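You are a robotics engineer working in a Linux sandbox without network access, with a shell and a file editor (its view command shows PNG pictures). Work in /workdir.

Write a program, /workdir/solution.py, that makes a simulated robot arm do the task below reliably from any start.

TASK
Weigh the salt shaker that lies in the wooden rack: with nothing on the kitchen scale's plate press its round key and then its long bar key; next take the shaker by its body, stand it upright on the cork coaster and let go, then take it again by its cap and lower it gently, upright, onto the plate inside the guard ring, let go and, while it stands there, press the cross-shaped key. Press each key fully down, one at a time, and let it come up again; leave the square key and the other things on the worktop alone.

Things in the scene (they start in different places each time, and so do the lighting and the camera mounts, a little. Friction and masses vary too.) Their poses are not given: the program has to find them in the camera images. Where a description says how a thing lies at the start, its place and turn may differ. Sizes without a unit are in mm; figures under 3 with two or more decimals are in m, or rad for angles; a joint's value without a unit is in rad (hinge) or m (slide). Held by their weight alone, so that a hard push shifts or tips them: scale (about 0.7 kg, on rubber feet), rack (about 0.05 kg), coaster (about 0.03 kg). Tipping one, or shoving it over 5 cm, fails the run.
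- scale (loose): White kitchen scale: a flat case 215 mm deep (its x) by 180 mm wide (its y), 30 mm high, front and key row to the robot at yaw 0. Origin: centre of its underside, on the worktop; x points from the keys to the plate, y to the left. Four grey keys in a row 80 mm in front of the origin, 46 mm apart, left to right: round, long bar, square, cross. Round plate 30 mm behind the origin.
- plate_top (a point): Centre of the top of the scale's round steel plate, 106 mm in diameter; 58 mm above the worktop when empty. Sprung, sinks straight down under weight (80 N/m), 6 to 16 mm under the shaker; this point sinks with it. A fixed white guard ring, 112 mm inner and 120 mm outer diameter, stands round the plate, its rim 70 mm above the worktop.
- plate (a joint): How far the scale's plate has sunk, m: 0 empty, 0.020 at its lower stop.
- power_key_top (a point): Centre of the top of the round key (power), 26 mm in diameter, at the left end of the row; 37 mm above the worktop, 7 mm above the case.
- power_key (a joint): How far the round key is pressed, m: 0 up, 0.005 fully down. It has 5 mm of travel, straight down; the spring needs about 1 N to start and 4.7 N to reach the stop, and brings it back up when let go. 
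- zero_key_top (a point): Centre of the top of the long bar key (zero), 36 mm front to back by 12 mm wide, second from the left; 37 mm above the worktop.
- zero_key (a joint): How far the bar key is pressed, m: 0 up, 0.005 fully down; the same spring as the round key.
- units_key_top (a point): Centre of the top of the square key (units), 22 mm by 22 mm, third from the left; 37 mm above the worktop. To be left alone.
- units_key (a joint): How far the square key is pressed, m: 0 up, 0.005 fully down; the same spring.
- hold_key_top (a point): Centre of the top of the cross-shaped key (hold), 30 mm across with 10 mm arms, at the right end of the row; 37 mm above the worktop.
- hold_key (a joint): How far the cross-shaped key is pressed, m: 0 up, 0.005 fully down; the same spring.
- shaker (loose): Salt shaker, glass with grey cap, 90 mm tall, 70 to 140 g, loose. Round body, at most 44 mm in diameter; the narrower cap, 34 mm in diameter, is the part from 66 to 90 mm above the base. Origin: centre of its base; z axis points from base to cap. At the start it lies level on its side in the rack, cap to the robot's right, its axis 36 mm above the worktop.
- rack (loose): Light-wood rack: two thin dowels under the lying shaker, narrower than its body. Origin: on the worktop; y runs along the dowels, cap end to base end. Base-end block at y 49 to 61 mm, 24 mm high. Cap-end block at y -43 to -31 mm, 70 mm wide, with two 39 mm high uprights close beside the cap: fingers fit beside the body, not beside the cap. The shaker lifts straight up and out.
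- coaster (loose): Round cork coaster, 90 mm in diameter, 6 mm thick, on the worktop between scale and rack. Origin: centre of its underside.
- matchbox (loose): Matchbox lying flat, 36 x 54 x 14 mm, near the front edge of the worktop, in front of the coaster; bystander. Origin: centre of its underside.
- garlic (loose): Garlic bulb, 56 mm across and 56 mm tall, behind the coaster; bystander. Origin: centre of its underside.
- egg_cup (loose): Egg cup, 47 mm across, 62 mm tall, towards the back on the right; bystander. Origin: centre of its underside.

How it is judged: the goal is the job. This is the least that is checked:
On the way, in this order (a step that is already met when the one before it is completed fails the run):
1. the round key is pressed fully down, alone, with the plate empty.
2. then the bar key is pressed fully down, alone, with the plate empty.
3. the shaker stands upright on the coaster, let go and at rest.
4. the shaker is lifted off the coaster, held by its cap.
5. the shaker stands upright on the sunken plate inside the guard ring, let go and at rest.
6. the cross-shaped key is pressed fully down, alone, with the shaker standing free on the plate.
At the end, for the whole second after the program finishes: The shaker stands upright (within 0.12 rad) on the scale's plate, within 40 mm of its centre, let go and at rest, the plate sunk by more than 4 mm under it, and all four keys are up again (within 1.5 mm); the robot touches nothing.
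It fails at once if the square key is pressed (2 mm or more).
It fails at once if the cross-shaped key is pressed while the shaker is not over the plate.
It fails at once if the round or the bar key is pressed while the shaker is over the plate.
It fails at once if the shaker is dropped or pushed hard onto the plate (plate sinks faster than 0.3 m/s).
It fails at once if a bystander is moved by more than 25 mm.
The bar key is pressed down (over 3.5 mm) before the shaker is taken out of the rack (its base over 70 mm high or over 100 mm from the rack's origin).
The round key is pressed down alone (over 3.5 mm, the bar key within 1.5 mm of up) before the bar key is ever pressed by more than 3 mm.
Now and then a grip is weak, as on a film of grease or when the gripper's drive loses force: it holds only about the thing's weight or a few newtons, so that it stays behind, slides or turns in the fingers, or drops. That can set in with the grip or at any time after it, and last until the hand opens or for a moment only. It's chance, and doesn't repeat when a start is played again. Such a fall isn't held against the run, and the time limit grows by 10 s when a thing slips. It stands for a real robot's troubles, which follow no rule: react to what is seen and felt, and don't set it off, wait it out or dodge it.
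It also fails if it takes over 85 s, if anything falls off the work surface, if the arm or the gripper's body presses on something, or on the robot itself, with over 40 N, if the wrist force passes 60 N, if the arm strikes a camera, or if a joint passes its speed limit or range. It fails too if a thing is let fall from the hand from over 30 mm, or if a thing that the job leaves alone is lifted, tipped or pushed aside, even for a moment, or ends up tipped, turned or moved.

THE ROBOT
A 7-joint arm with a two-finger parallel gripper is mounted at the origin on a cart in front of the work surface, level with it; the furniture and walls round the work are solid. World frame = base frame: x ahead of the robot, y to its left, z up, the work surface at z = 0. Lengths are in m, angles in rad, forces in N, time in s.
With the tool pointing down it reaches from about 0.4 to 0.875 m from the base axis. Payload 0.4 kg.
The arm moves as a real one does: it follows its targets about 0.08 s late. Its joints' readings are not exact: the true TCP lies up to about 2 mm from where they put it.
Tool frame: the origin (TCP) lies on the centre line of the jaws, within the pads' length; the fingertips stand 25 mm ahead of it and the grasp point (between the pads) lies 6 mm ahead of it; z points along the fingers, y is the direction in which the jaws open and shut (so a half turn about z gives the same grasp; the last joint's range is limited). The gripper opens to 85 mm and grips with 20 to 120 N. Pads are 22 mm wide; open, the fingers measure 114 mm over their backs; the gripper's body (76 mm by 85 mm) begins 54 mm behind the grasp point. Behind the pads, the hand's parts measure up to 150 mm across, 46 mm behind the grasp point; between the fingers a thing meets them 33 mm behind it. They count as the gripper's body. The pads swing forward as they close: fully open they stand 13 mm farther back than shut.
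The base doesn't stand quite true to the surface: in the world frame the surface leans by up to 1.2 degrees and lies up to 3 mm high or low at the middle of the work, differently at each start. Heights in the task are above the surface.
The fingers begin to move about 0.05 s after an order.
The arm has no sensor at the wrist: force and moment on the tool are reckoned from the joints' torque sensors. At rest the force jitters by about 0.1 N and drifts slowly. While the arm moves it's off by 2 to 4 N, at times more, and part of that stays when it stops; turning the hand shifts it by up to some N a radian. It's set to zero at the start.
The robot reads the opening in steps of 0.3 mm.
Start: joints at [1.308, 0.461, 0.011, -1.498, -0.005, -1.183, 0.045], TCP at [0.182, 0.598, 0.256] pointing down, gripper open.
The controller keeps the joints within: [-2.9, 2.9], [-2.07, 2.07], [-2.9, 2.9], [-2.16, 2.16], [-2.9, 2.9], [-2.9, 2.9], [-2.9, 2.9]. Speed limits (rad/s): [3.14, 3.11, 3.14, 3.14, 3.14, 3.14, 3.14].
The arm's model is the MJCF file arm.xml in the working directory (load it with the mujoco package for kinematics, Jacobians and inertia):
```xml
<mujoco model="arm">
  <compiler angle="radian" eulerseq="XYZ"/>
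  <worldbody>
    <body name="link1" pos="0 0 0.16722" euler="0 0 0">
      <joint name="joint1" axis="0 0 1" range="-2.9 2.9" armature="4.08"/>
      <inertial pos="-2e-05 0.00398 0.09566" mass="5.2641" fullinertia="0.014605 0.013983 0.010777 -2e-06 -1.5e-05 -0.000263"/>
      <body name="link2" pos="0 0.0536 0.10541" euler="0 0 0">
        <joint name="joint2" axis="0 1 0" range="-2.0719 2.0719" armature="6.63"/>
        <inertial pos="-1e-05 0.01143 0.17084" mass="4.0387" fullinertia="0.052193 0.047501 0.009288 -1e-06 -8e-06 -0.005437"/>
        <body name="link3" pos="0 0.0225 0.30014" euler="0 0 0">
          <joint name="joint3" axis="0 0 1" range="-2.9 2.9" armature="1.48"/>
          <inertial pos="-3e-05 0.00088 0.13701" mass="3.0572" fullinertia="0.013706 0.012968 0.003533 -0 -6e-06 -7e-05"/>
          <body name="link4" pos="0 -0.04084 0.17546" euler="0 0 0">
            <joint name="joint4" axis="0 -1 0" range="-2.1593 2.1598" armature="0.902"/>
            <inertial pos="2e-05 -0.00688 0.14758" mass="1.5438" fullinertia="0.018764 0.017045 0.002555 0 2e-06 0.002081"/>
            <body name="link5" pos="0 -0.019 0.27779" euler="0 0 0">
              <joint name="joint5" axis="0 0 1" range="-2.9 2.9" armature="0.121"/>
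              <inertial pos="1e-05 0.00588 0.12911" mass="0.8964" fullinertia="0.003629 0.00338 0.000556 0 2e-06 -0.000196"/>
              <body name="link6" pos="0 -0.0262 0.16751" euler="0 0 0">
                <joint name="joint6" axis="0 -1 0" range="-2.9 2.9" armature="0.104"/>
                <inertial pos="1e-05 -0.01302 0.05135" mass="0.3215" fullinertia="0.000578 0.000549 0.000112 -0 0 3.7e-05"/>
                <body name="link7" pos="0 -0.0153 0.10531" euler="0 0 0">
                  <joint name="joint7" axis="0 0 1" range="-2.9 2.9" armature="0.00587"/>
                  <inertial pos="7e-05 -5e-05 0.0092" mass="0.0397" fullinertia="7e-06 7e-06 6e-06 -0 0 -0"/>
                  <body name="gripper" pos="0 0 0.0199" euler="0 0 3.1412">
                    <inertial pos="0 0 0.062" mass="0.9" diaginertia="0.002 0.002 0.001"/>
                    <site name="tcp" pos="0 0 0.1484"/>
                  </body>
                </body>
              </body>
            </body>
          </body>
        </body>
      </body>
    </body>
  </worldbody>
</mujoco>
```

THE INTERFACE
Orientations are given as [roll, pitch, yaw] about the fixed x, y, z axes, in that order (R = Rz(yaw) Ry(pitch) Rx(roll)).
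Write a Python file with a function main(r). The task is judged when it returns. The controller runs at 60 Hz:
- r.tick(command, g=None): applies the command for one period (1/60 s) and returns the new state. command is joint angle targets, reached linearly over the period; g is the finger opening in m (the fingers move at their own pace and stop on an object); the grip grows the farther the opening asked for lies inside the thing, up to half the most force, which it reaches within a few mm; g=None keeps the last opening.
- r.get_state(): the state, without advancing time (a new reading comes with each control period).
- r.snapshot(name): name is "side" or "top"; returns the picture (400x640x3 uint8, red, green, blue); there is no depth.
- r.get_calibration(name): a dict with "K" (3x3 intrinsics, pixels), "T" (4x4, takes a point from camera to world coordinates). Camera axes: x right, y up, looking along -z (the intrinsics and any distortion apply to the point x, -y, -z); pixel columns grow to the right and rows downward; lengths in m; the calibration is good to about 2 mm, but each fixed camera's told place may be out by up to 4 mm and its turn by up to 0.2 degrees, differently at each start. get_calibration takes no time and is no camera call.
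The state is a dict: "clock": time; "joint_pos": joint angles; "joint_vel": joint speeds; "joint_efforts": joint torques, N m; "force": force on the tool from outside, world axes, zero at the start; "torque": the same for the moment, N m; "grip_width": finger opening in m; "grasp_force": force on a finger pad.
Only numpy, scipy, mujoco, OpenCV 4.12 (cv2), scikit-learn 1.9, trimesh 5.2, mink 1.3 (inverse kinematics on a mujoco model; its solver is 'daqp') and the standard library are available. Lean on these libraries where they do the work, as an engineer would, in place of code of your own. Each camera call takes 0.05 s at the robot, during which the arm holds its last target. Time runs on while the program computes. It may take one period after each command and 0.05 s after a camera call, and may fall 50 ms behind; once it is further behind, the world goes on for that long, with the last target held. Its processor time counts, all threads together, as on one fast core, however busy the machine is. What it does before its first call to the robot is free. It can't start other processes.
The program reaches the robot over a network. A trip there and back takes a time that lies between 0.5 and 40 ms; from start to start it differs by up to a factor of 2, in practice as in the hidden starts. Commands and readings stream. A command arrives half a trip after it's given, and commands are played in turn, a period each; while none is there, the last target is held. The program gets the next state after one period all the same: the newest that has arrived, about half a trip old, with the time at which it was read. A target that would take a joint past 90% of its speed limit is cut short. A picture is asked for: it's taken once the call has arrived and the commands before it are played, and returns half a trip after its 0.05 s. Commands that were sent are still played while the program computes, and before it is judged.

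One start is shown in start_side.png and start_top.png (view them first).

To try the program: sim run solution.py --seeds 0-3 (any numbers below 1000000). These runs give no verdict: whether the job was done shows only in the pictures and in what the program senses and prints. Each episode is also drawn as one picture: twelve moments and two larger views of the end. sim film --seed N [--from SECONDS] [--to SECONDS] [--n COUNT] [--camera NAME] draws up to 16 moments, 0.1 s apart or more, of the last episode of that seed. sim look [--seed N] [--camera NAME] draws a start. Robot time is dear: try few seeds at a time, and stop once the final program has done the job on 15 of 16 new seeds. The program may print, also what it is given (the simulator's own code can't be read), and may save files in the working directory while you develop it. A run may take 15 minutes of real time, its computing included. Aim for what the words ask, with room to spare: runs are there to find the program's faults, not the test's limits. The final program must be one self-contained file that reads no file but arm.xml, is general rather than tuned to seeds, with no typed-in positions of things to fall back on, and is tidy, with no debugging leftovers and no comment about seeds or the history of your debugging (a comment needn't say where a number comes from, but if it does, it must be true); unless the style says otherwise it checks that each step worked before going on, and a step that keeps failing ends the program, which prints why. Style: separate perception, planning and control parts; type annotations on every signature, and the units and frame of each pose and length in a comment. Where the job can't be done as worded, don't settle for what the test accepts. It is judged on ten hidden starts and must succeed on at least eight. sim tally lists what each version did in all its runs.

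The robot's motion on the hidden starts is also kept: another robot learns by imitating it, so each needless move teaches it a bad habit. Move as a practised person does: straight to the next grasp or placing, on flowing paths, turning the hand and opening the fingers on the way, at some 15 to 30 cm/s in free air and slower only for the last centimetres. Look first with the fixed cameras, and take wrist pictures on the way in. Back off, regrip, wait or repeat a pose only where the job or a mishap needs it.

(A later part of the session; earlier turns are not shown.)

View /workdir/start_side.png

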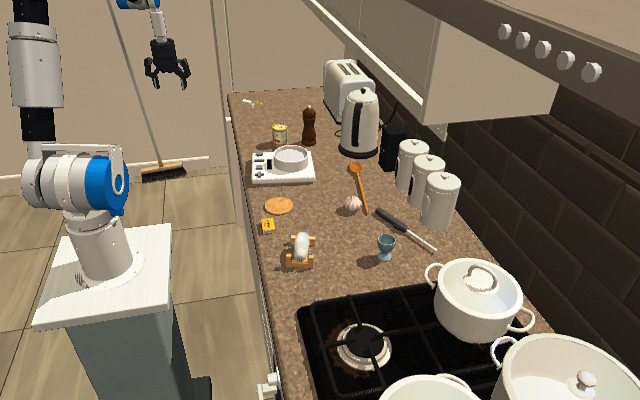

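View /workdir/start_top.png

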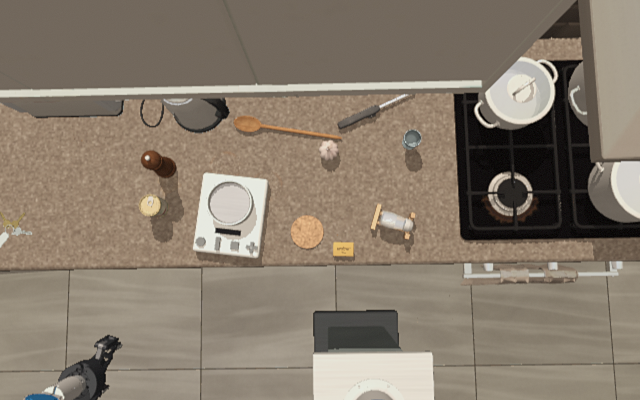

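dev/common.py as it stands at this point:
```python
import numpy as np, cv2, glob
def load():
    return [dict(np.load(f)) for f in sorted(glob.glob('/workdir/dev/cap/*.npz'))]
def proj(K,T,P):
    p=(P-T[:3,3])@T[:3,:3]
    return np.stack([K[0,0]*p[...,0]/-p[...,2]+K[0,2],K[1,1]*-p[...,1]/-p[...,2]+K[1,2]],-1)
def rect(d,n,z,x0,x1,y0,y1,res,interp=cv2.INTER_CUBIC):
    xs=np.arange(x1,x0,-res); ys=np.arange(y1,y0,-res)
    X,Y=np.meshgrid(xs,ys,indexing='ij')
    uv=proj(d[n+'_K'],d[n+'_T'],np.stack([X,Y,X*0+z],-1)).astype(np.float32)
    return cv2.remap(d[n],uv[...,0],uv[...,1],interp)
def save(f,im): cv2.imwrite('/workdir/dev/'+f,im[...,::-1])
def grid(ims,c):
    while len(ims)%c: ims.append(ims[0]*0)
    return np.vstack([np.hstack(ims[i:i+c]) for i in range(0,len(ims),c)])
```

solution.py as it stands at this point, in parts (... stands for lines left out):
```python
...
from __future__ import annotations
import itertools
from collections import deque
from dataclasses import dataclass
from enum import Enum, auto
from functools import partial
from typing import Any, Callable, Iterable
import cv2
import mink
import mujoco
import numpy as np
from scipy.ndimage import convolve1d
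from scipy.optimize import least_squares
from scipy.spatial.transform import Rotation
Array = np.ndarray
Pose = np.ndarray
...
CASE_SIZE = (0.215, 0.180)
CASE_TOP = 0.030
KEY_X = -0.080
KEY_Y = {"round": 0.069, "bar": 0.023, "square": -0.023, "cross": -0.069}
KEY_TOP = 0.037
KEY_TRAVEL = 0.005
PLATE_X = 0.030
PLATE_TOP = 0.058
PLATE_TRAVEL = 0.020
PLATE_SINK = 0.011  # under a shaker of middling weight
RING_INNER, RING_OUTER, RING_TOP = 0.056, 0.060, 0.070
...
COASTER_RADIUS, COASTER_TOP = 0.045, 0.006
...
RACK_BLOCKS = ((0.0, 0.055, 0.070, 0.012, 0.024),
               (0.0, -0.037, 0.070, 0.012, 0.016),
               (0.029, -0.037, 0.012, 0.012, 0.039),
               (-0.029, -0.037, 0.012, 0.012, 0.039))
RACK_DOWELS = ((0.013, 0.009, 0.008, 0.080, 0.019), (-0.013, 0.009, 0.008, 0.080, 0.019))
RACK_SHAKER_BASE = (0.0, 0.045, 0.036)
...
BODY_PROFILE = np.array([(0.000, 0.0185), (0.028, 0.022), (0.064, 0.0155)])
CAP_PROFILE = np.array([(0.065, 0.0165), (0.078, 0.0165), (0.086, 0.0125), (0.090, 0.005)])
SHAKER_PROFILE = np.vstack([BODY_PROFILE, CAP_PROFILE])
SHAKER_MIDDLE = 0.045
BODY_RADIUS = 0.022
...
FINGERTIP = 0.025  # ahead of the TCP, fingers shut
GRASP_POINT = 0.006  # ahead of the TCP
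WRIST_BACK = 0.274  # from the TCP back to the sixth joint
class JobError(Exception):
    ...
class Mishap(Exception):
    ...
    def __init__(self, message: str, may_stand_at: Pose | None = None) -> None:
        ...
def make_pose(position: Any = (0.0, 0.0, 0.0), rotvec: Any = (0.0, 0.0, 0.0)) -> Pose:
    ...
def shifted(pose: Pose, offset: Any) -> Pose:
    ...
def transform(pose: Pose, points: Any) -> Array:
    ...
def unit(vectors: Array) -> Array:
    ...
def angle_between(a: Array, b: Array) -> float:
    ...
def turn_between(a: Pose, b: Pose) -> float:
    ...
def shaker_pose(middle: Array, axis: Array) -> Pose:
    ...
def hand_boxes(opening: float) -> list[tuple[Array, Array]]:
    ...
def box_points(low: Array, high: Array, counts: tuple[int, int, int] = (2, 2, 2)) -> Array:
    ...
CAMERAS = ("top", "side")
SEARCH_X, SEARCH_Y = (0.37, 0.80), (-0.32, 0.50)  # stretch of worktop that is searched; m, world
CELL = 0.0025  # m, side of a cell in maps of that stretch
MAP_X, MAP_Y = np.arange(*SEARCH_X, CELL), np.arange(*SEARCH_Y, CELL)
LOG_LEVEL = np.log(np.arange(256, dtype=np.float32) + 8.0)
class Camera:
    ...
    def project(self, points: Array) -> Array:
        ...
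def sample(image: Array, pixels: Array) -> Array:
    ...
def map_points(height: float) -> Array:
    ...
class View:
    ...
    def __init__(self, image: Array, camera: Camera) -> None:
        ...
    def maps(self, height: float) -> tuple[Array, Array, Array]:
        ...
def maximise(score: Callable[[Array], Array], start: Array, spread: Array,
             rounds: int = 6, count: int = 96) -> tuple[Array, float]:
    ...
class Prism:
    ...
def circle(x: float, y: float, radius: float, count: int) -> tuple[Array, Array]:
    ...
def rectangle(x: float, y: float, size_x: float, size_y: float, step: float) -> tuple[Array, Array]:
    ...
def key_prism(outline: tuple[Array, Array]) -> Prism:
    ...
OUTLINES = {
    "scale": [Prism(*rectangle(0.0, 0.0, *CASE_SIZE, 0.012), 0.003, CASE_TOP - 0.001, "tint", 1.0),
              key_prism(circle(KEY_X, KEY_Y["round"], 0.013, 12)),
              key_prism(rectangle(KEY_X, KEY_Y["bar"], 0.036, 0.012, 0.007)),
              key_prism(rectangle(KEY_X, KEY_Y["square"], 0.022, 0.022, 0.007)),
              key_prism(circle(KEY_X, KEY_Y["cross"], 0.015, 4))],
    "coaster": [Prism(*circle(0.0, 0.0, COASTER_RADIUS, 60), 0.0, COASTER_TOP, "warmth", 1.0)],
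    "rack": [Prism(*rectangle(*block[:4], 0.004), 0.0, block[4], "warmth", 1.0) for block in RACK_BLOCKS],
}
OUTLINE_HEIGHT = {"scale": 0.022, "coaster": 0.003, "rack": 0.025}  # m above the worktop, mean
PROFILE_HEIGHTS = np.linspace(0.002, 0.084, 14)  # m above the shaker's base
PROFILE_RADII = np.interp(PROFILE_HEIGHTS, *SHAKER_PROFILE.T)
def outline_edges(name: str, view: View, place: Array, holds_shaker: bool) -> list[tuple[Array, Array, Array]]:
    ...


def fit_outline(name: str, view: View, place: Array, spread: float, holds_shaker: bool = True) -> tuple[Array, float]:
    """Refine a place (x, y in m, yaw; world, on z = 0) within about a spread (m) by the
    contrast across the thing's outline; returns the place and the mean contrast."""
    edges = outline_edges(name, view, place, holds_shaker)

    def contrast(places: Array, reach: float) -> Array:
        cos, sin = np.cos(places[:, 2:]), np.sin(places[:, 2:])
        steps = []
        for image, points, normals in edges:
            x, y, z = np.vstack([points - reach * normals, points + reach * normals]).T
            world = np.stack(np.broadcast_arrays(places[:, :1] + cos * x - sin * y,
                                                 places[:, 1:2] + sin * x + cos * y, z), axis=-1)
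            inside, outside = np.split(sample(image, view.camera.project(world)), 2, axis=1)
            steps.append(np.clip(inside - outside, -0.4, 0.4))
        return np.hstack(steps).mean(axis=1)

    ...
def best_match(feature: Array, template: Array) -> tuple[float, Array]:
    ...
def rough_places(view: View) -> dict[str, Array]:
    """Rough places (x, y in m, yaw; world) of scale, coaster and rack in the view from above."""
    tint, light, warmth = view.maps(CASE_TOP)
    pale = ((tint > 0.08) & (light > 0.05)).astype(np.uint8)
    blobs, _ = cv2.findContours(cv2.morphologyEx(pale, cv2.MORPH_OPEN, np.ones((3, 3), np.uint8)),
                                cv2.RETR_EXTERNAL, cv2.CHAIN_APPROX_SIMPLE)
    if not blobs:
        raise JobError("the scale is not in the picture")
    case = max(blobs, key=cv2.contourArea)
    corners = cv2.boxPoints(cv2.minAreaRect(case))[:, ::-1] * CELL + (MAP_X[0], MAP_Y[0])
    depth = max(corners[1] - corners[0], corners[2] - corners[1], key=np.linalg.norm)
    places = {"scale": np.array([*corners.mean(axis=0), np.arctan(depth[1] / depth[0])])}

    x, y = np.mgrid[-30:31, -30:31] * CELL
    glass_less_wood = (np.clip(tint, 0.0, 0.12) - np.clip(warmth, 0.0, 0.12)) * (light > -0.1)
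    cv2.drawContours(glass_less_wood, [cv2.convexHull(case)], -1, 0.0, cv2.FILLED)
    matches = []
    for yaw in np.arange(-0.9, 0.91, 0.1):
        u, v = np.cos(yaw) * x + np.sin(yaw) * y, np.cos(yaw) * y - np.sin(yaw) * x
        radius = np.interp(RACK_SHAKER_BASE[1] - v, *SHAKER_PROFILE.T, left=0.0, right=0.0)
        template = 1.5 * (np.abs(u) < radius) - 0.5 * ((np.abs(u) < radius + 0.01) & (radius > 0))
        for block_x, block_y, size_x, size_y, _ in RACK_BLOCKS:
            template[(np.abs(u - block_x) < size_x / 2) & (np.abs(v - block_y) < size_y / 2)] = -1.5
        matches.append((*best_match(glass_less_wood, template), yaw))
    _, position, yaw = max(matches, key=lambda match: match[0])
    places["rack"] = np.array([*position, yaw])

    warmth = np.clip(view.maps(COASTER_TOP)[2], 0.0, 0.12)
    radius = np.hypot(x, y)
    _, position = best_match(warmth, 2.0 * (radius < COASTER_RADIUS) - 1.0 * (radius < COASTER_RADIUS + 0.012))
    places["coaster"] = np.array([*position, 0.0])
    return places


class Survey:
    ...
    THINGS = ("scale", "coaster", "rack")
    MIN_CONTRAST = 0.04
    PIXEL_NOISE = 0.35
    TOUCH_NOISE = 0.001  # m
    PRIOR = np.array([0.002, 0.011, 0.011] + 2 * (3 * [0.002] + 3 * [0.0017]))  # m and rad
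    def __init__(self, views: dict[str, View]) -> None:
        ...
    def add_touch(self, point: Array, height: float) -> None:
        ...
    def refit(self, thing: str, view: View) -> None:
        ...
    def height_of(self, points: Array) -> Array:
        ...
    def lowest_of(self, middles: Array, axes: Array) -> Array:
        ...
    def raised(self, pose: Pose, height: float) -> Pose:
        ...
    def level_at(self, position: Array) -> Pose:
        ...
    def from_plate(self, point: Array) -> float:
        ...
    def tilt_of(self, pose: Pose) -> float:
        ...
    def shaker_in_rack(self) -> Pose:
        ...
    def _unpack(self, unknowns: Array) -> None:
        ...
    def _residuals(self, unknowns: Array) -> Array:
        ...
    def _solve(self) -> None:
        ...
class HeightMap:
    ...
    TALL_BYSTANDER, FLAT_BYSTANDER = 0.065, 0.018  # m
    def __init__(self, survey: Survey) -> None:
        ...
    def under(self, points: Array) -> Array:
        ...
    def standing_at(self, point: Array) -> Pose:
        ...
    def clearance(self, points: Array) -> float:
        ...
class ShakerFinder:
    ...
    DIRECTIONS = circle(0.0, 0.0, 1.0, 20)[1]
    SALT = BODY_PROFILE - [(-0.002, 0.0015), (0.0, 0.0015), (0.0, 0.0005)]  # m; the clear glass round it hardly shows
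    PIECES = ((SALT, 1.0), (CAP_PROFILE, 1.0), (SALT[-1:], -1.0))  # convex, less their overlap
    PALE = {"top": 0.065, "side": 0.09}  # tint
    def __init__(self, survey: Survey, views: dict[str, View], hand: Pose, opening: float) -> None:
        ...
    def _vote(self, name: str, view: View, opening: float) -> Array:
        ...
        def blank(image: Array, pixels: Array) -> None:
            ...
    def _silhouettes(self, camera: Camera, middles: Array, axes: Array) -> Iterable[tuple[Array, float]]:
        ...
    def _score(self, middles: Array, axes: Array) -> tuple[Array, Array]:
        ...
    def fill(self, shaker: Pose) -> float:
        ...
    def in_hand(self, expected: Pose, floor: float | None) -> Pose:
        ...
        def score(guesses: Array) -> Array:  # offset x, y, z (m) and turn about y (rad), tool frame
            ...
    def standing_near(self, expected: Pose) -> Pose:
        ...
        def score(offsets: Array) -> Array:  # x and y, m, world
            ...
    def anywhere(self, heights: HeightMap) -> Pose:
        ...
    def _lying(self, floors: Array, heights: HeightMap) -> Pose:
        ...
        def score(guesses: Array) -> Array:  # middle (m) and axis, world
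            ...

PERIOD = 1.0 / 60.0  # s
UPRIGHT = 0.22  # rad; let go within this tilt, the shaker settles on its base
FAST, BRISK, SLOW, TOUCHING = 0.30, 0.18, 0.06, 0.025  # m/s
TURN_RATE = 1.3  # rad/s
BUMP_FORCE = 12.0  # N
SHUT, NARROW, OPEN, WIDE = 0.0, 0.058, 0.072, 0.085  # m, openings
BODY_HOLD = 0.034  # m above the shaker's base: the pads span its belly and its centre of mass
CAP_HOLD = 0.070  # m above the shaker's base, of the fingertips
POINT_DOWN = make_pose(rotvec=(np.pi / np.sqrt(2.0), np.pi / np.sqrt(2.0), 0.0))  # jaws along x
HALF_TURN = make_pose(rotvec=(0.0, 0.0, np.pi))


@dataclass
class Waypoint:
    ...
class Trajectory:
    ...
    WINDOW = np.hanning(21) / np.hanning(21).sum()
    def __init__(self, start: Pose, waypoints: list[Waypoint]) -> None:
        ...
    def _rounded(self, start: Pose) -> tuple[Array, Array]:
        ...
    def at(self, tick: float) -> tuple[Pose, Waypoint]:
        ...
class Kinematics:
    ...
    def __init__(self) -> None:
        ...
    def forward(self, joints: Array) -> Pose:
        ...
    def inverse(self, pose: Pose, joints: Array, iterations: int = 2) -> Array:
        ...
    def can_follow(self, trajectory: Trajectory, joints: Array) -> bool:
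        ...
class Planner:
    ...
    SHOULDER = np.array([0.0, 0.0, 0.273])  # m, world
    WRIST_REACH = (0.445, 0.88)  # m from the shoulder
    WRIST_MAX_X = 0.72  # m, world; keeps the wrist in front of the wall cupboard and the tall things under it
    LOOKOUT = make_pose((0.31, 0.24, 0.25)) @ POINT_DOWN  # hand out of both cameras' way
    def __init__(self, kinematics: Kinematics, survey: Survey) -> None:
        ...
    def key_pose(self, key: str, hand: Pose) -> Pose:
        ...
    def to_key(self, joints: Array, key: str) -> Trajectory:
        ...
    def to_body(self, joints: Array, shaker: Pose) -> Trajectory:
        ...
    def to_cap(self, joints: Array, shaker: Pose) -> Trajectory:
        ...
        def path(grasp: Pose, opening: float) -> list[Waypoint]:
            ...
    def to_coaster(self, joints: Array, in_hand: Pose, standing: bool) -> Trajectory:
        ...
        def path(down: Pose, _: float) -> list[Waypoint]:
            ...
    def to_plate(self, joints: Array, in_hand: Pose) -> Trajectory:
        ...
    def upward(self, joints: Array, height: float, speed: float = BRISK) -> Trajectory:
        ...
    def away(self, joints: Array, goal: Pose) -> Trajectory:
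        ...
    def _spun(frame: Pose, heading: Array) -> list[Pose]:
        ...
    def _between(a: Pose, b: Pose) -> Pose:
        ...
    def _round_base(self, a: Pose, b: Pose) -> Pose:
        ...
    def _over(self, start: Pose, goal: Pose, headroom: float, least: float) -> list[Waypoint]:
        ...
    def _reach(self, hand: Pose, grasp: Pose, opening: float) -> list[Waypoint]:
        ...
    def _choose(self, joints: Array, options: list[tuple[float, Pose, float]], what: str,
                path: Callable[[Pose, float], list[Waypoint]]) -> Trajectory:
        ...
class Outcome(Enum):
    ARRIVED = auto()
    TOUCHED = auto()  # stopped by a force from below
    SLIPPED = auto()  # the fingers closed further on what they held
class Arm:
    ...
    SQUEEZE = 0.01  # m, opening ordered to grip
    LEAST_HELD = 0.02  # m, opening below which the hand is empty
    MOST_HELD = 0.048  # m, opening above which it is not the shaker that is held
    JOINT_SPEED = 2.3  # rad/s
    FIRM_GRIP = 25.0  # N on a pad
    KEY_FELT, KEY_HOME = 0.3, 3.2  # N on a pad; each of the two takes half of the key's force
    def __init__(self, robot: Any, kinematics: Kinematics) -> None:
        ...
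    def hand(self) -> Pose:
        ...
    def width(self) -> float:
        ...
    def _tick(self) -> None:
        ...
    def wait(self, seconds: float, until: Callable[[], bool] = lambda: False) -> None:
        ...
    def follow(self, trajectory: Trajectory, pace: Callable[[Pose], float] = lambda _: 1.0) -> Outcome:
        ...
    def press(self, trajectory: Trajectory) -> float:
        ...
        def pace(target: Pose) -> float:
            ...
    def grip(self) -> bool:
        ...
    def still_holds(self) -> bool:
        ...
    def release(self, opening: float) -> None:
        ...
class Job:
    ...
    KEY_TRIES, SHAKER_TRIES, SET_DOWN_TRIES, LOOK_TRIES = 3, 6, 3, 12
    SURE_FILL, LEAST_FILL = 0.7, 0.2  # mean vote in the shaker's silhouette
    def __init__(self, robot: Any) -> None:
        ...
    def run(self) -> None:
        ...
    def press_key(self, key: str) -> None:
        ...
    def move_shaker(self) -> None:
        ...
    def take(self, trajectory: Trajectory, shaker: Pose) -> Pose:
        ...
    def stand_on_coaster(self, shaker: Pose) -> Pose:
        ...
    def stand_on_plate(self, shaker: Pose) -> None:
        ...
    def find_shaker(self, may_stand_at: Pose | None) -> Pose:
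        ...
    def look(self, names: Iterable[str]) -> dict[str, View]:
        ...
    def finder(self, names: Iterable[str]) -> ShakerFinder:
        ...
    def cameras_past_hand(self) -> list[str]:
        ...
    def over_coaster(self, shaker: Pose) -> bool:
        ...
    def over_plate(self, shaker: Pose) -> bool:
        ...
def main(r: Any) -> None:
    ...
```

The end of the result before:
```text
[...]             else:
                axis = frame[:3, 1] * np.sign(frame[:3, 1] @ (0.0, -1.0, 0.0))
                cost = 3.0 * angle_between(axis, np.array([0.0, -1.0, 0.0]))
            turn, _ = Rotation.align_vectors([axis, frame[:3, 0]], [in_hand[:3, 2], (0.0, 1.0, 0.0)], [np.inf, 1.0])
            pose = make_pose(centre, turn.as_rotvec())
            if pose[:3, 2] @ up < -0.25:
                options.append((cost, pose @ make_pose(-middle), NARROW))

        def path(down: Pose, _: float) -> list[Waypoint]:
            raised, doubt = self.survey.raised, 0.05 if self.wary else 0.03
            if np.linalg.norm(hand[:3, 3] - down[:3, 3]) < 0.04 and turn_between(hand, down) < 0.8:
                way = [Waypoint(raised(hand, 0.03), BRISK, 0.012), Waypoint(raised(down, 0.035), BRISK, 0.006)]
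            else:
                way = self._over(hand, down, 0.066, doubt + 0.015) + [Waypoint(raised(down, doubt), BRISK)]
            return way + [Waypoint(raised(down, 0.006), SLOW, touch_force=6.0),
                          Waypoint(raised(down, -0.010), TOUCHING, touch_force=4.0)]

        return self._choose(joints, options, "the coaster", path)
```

```bash
cd /workdir; python - <<'E'
s=open('solution.py').read()
a=s.index("    blobs, _ = cv2.findContours(cv2.morph");b=s.index("    if not blobs:")
s=s[:a]+'''    cv2.drawContours(pale, cv2.findContours(pale, cv2.RETR_EXTERNAL, cv2.CHAIN_APPROX_SIMPLE)[0], -1, 1, cv2.FILLED)
    broad = cv2.morphologyEx(pale, cv2.MORPH_OPEN, cv2.getStructuringElement(cv2.MORPH_ELLIPSE, (13, 13)),
                             borderType=cv2.BORDER_CONSTANT, borderValue=0)  # cuts off floor and neighbours
    blobs, _ = cv2.findContours(broad, cv2.RETR_EXTERNAL, cv2.CHAIN_APPROX_SIMPLE)
'''+s[b:]
s=s.replace("the pads span its belly and its centre of mass","the pads span its belly")
s=s.replace("    def contrast(places: Array, reach: float) -> Array:\n","    def contrast(places: Array, reach: float) -> Array:  # sampled a reach (m) either side of the outline\n")
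open('solution.py','w').write(s)
E
cat > dev/sweep.py <<'E'
import sys,pickle,os,glob; sys.path.insert(0,'/workdir'); os.chdir('/workdir')
from solution import *
from common import load
np.set_printoptions(precision=3,suppress=True,linewidth=200)
D=load()
for f in glob.glob('dev/log/r*.pkl')+glob.glob('dev/log/old/r*.pkl'):
    log,pics,cal=pickle.load(open(f,'rb')); d={n:im for n,im,_ in pics[:2]}
    for n in CAMERAS: d[n+'_K']=np.array(cal[n]['K']); d[n+'_T']=np.array(cal[n]['T'])
    D.append(d)
pl=[];res=[];err=[];con=[]
for d in D:
    s=Survey({n:View(d[n],Camera(d[n+'_K'],d[n+'_T'])) for n in CAMERAS}); pl.append(s.places.ravel()); res.append(np.abs(s._residuals(s.unknowns)[15:]).max())
    r=rough_places(s.views['top']); err.append(np.abs(np.array([r[t] for t in s.THINGS])-s.places).ravel())
    con.append([fit_outline(t,s.views['top'],r[t],.003)[1] for t in s.THINGS])
pl=np.array(pl); print(len(D),'max resid',max(res),'rough err',np.max(err,0),'min contrast',np.min(con,0))
k=Kinematics(); q0=np.array([1.308, 0.461, 0.011, -1.498, -0.005, -1.183, 0.045]); rng=np.random.default_rng(1)
s.views['top'].tint[:]=0; s.views['top'].light[:]=0
for side in (pl[:,1]>0.1,pl[:,1]<0.1):
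    lo,hi=pl[side].min(0),pl[side].max(0); print(lo,hi); pad=np.tile([.012,.012,.05],3); bad=0; worst=0; clear=1; n=0
    for it in range(70):
        p=np.where(rng.random(9)<.5,lo-pad,hi+pad).reshape(3,3); p[2,2]=rng.choice([-.37,.37]); p[0,2]=rng.choice([-.3,.3])
        if abs(p[0,1]-p[1,1])<.19 or abs(p[2,1]-p[1,1])<.15: p[1,1]=p[0,1]+.195*np.sign(p[2,1]-p[0,1])
        if abs(p[2,1]-p[1,1])<.15: continue
        n+=1; s.scale,s.coaster,s.rack=(s.worktop@make_pose((x,y,0),(0,0,a)) for x,y,a in p); P=Planner(k,s); q=q0
        def run(tr,w=0.04,back=0,ih=None):
            global q,worst,clear
            for t in list(range(0,tr.end-back,4))+[tr.end-back]:
                T=tr.at(t)[0]; q=k.inverse(T,q); worst=max(worst,np.linalg.norm(k.forward(q)[:3,3]-T[:3,3]))
                if w: clear=min(clear,P.heights.clearance(transform(T,np.vstack([box_points(*b,(3,3,5)) for b in hand_boxes(w)])))) if 15<t else clear
        try:
            run(P.to_key(q,'round'),0,22); run(P.to_key(q,'bar'),0,22); run(P.to_body(q,s.shaker_in_rack()),OPEN)
            ih=np.linalg.inv(k.forward(q))@s.shaker_in_rack(); run(P.to_coaster(q,ih,True),.044,32)
            sh=P.heights.standing_at(s.coaster[:3,3]); run(P.to_cap(q,sh),OPEN); run(P.to_plate(q,np.linalg.inv(k.forward(q))@sh),.03); run(P.to_key(q,'cross'),0)
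        except JobError as e: bad+=1; print(e,p.ravel())
    print('n',n,'bad',bad,'worst tracking',worst,'least clearance',clear)
E
python dev/sweep.py
```

```text
39 max resid 3.416575903409418 rough err [0.001 0.003 0.02  0.001 0.001 0.093 0.003 0.007 0.07 ] min contrast [0.131 0.108 0.077]
[ 0.498  0.25  -0.241  0.504  0.033 -0.093  0.498 -0.162 -0.315] [ 0.595  0.388  0.07   0.585  0.176 -0.019  0.593 -0.011  0.317]
n 55 bad 0 worst tracking 5.659143316519901e-05 least clearance 0.0047690137778633596
[ 0.503 -0.126 -0.199  0.498  0.087 -0.077  0.493  0.295 -0.329] [ 0.594 -0.069  0.227  0.561  0.136  0.005  0.581  0.356  0.343]
n 49 bad 0 worst tracking 5.2230038381857866e-05 least clearance -0.0025163077430050557
```

```bash
cd /workdir; python - <<'E'
s=open('dev/sweep.py').read()
s=s.replace("if w: clear=min(clear,P.heights.clearance(transform(T,np.vstack([box_points(*b,(3,3,5)) for b in hand_boxes(w)])))) if 15<t else clear","""if w and t>15:
                    c=P.heights.clearance(transform(T,np.vstack([box_points(*b,(3,3,5)) for b in hand_boxes(w)])))
                    if c<.003: print('  clr %.4f w %.3f tick %d/%d'%(c,w,t,tr.end),tr.at(t)[1].opening)""")
s=s.replace("    r=rough_places","    if res[-1]>1.5: print(s._residuals(s.unknowns)[15:],s.unknowns[:3],s.places.ravel())\n    r=rough_places")
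open('dev/sweep.py','w').write(s)
E
python dev/sweep.py | awk '!s[$0]++' | head -30
```

```text
[-1.287  0.055  1.863 -0.073 -0.438 -0.133  0.39   1.882 -0.661 -3.417  0.002  1.117] [-0.001 -0.022  0.003] [ 0.503 -0.086 -0.019  0.511  0.116 -0.054  0.493  0.334 -0.278]
39 max resid 3.416575903409418 rough err [0.001 0.003 0.02  0.001 0.001 0.093 0.003 0.007 0.07 ] min contrast [0.131 0.108 0.077]
[ 0.498  0.25  -0.241  0.504  0.033 -0.093  0.498 -0.162 -0.315] [ 0.595  0.388  0.07   0.585  0.176 -0.019  0.593 -0.011  0.317]
n 55 bad 0 worst tracking 5.659143316519901e-05 least clearance 1
[ 0.503 -0.126 -0.199  0.498  0.087 -0.077  0.493  0.295 -0.329] [ 0.594 -0.069  0.227  0.561  0.136  0.005  0.581  0.356  0.343]
  clr -0.0023 w 0.072 tick 16/158 None
  clr 0.0023 w 0.072 tick 16/153 None
  clr -0.0025 w 0.072 tick 16/146 None
  clr 0.0009 w 0.072 tick 16/158 None
  clr 0.0016 w 0.072 tick 16/173 None
  clr 0.0027 w 0.072 tick 16/152 None
  clr 0.0021 w 0.072 tick 16/136 None
  clr 0.0013 w 0.072 tick 16/137 None
  clr 0.0008 w 0.072 tick 16/158 None
  clr 0.0014 w 0.072 tick 16/146 None
  clr 0.0014 w 0.072 tick 16/162 None
n 49 bad 0 worst tracking 5.2230038381857866e-05 least clearance 1
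```

```bash
cd /workdir; cat > dev/out.py <<'E'
exec(open('/workdir/dev/sweep.py').read().split("pl=[]")[0])
from common import grid,save
ims=[]
for d in D:
    V={n:View(d[n],Camera(d[n+'_K'],d[n+'_T'])) for n in CAMERAS}; s=Survey(V)
    r=np.abs(s._residuals(s.unknowns)[15:]).max(); print('%.1f'%r,end=' ')
    if abs(s.places[2,0]-.493)<.002 and abs(s.places[2,1]-.334)<.002:
        for i,th in enumerate(s.THINGS):
            a=s.places[i]; b,cb=fit_outline(th,V['side'],a,.007); print(th,(b-a)*1000,cb)
            for n,p in zip(CAMERAS,(a,b)):
                P=make_pose((*p[:2],0),(0,0,p[2])); c=V[n].camera.project(P[:3,3]).astype(int); h=50 if i==0 else 30; f=420/(2*h)
                im=cv2.resize(d[n][c[1]-h:c[1]+h,c[0]-h:c[0]+h],(420,420),interpolation=cv2.INTER_CUBIC)
                for _,pt,_ in outline_edges(th,V[n],p,True):
                    for u in (V[n].camera.project(transform(P,pt))-(c-h)+.5)*f-.5: cv2.circle(im,tuple(np.round(u).astype(int)),2,(255,0,0),-1)
                ims.append(im)
save('a.png',grid(ims[0::2]+ims[1::2],3))
E
python dev/out.py
```

View /workdir/dev/a.png

```text
0.3 0.4 0.3 0.3 0.7 0.4 0.5 0.3 0.8 0.5 0.3 0.6 0.3 0.2 0.4 0.4 0.6 0.4 0.5 0.4 0.5 0.7 0.5 0.7 0.5 0.3 0.4 0.5 0.5 0.8 0.6 0.8 0.7 3.4 scale [  3.283   3.502 -72.408] 0.07778393477201462
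coaster [  1.875 -14.285 -12.05 ] 0.2236667424440384
rack [  2.311 -11.895   5.868] 0.16330648958683014
0.4 0.7 0.3 0.3 0.4
```

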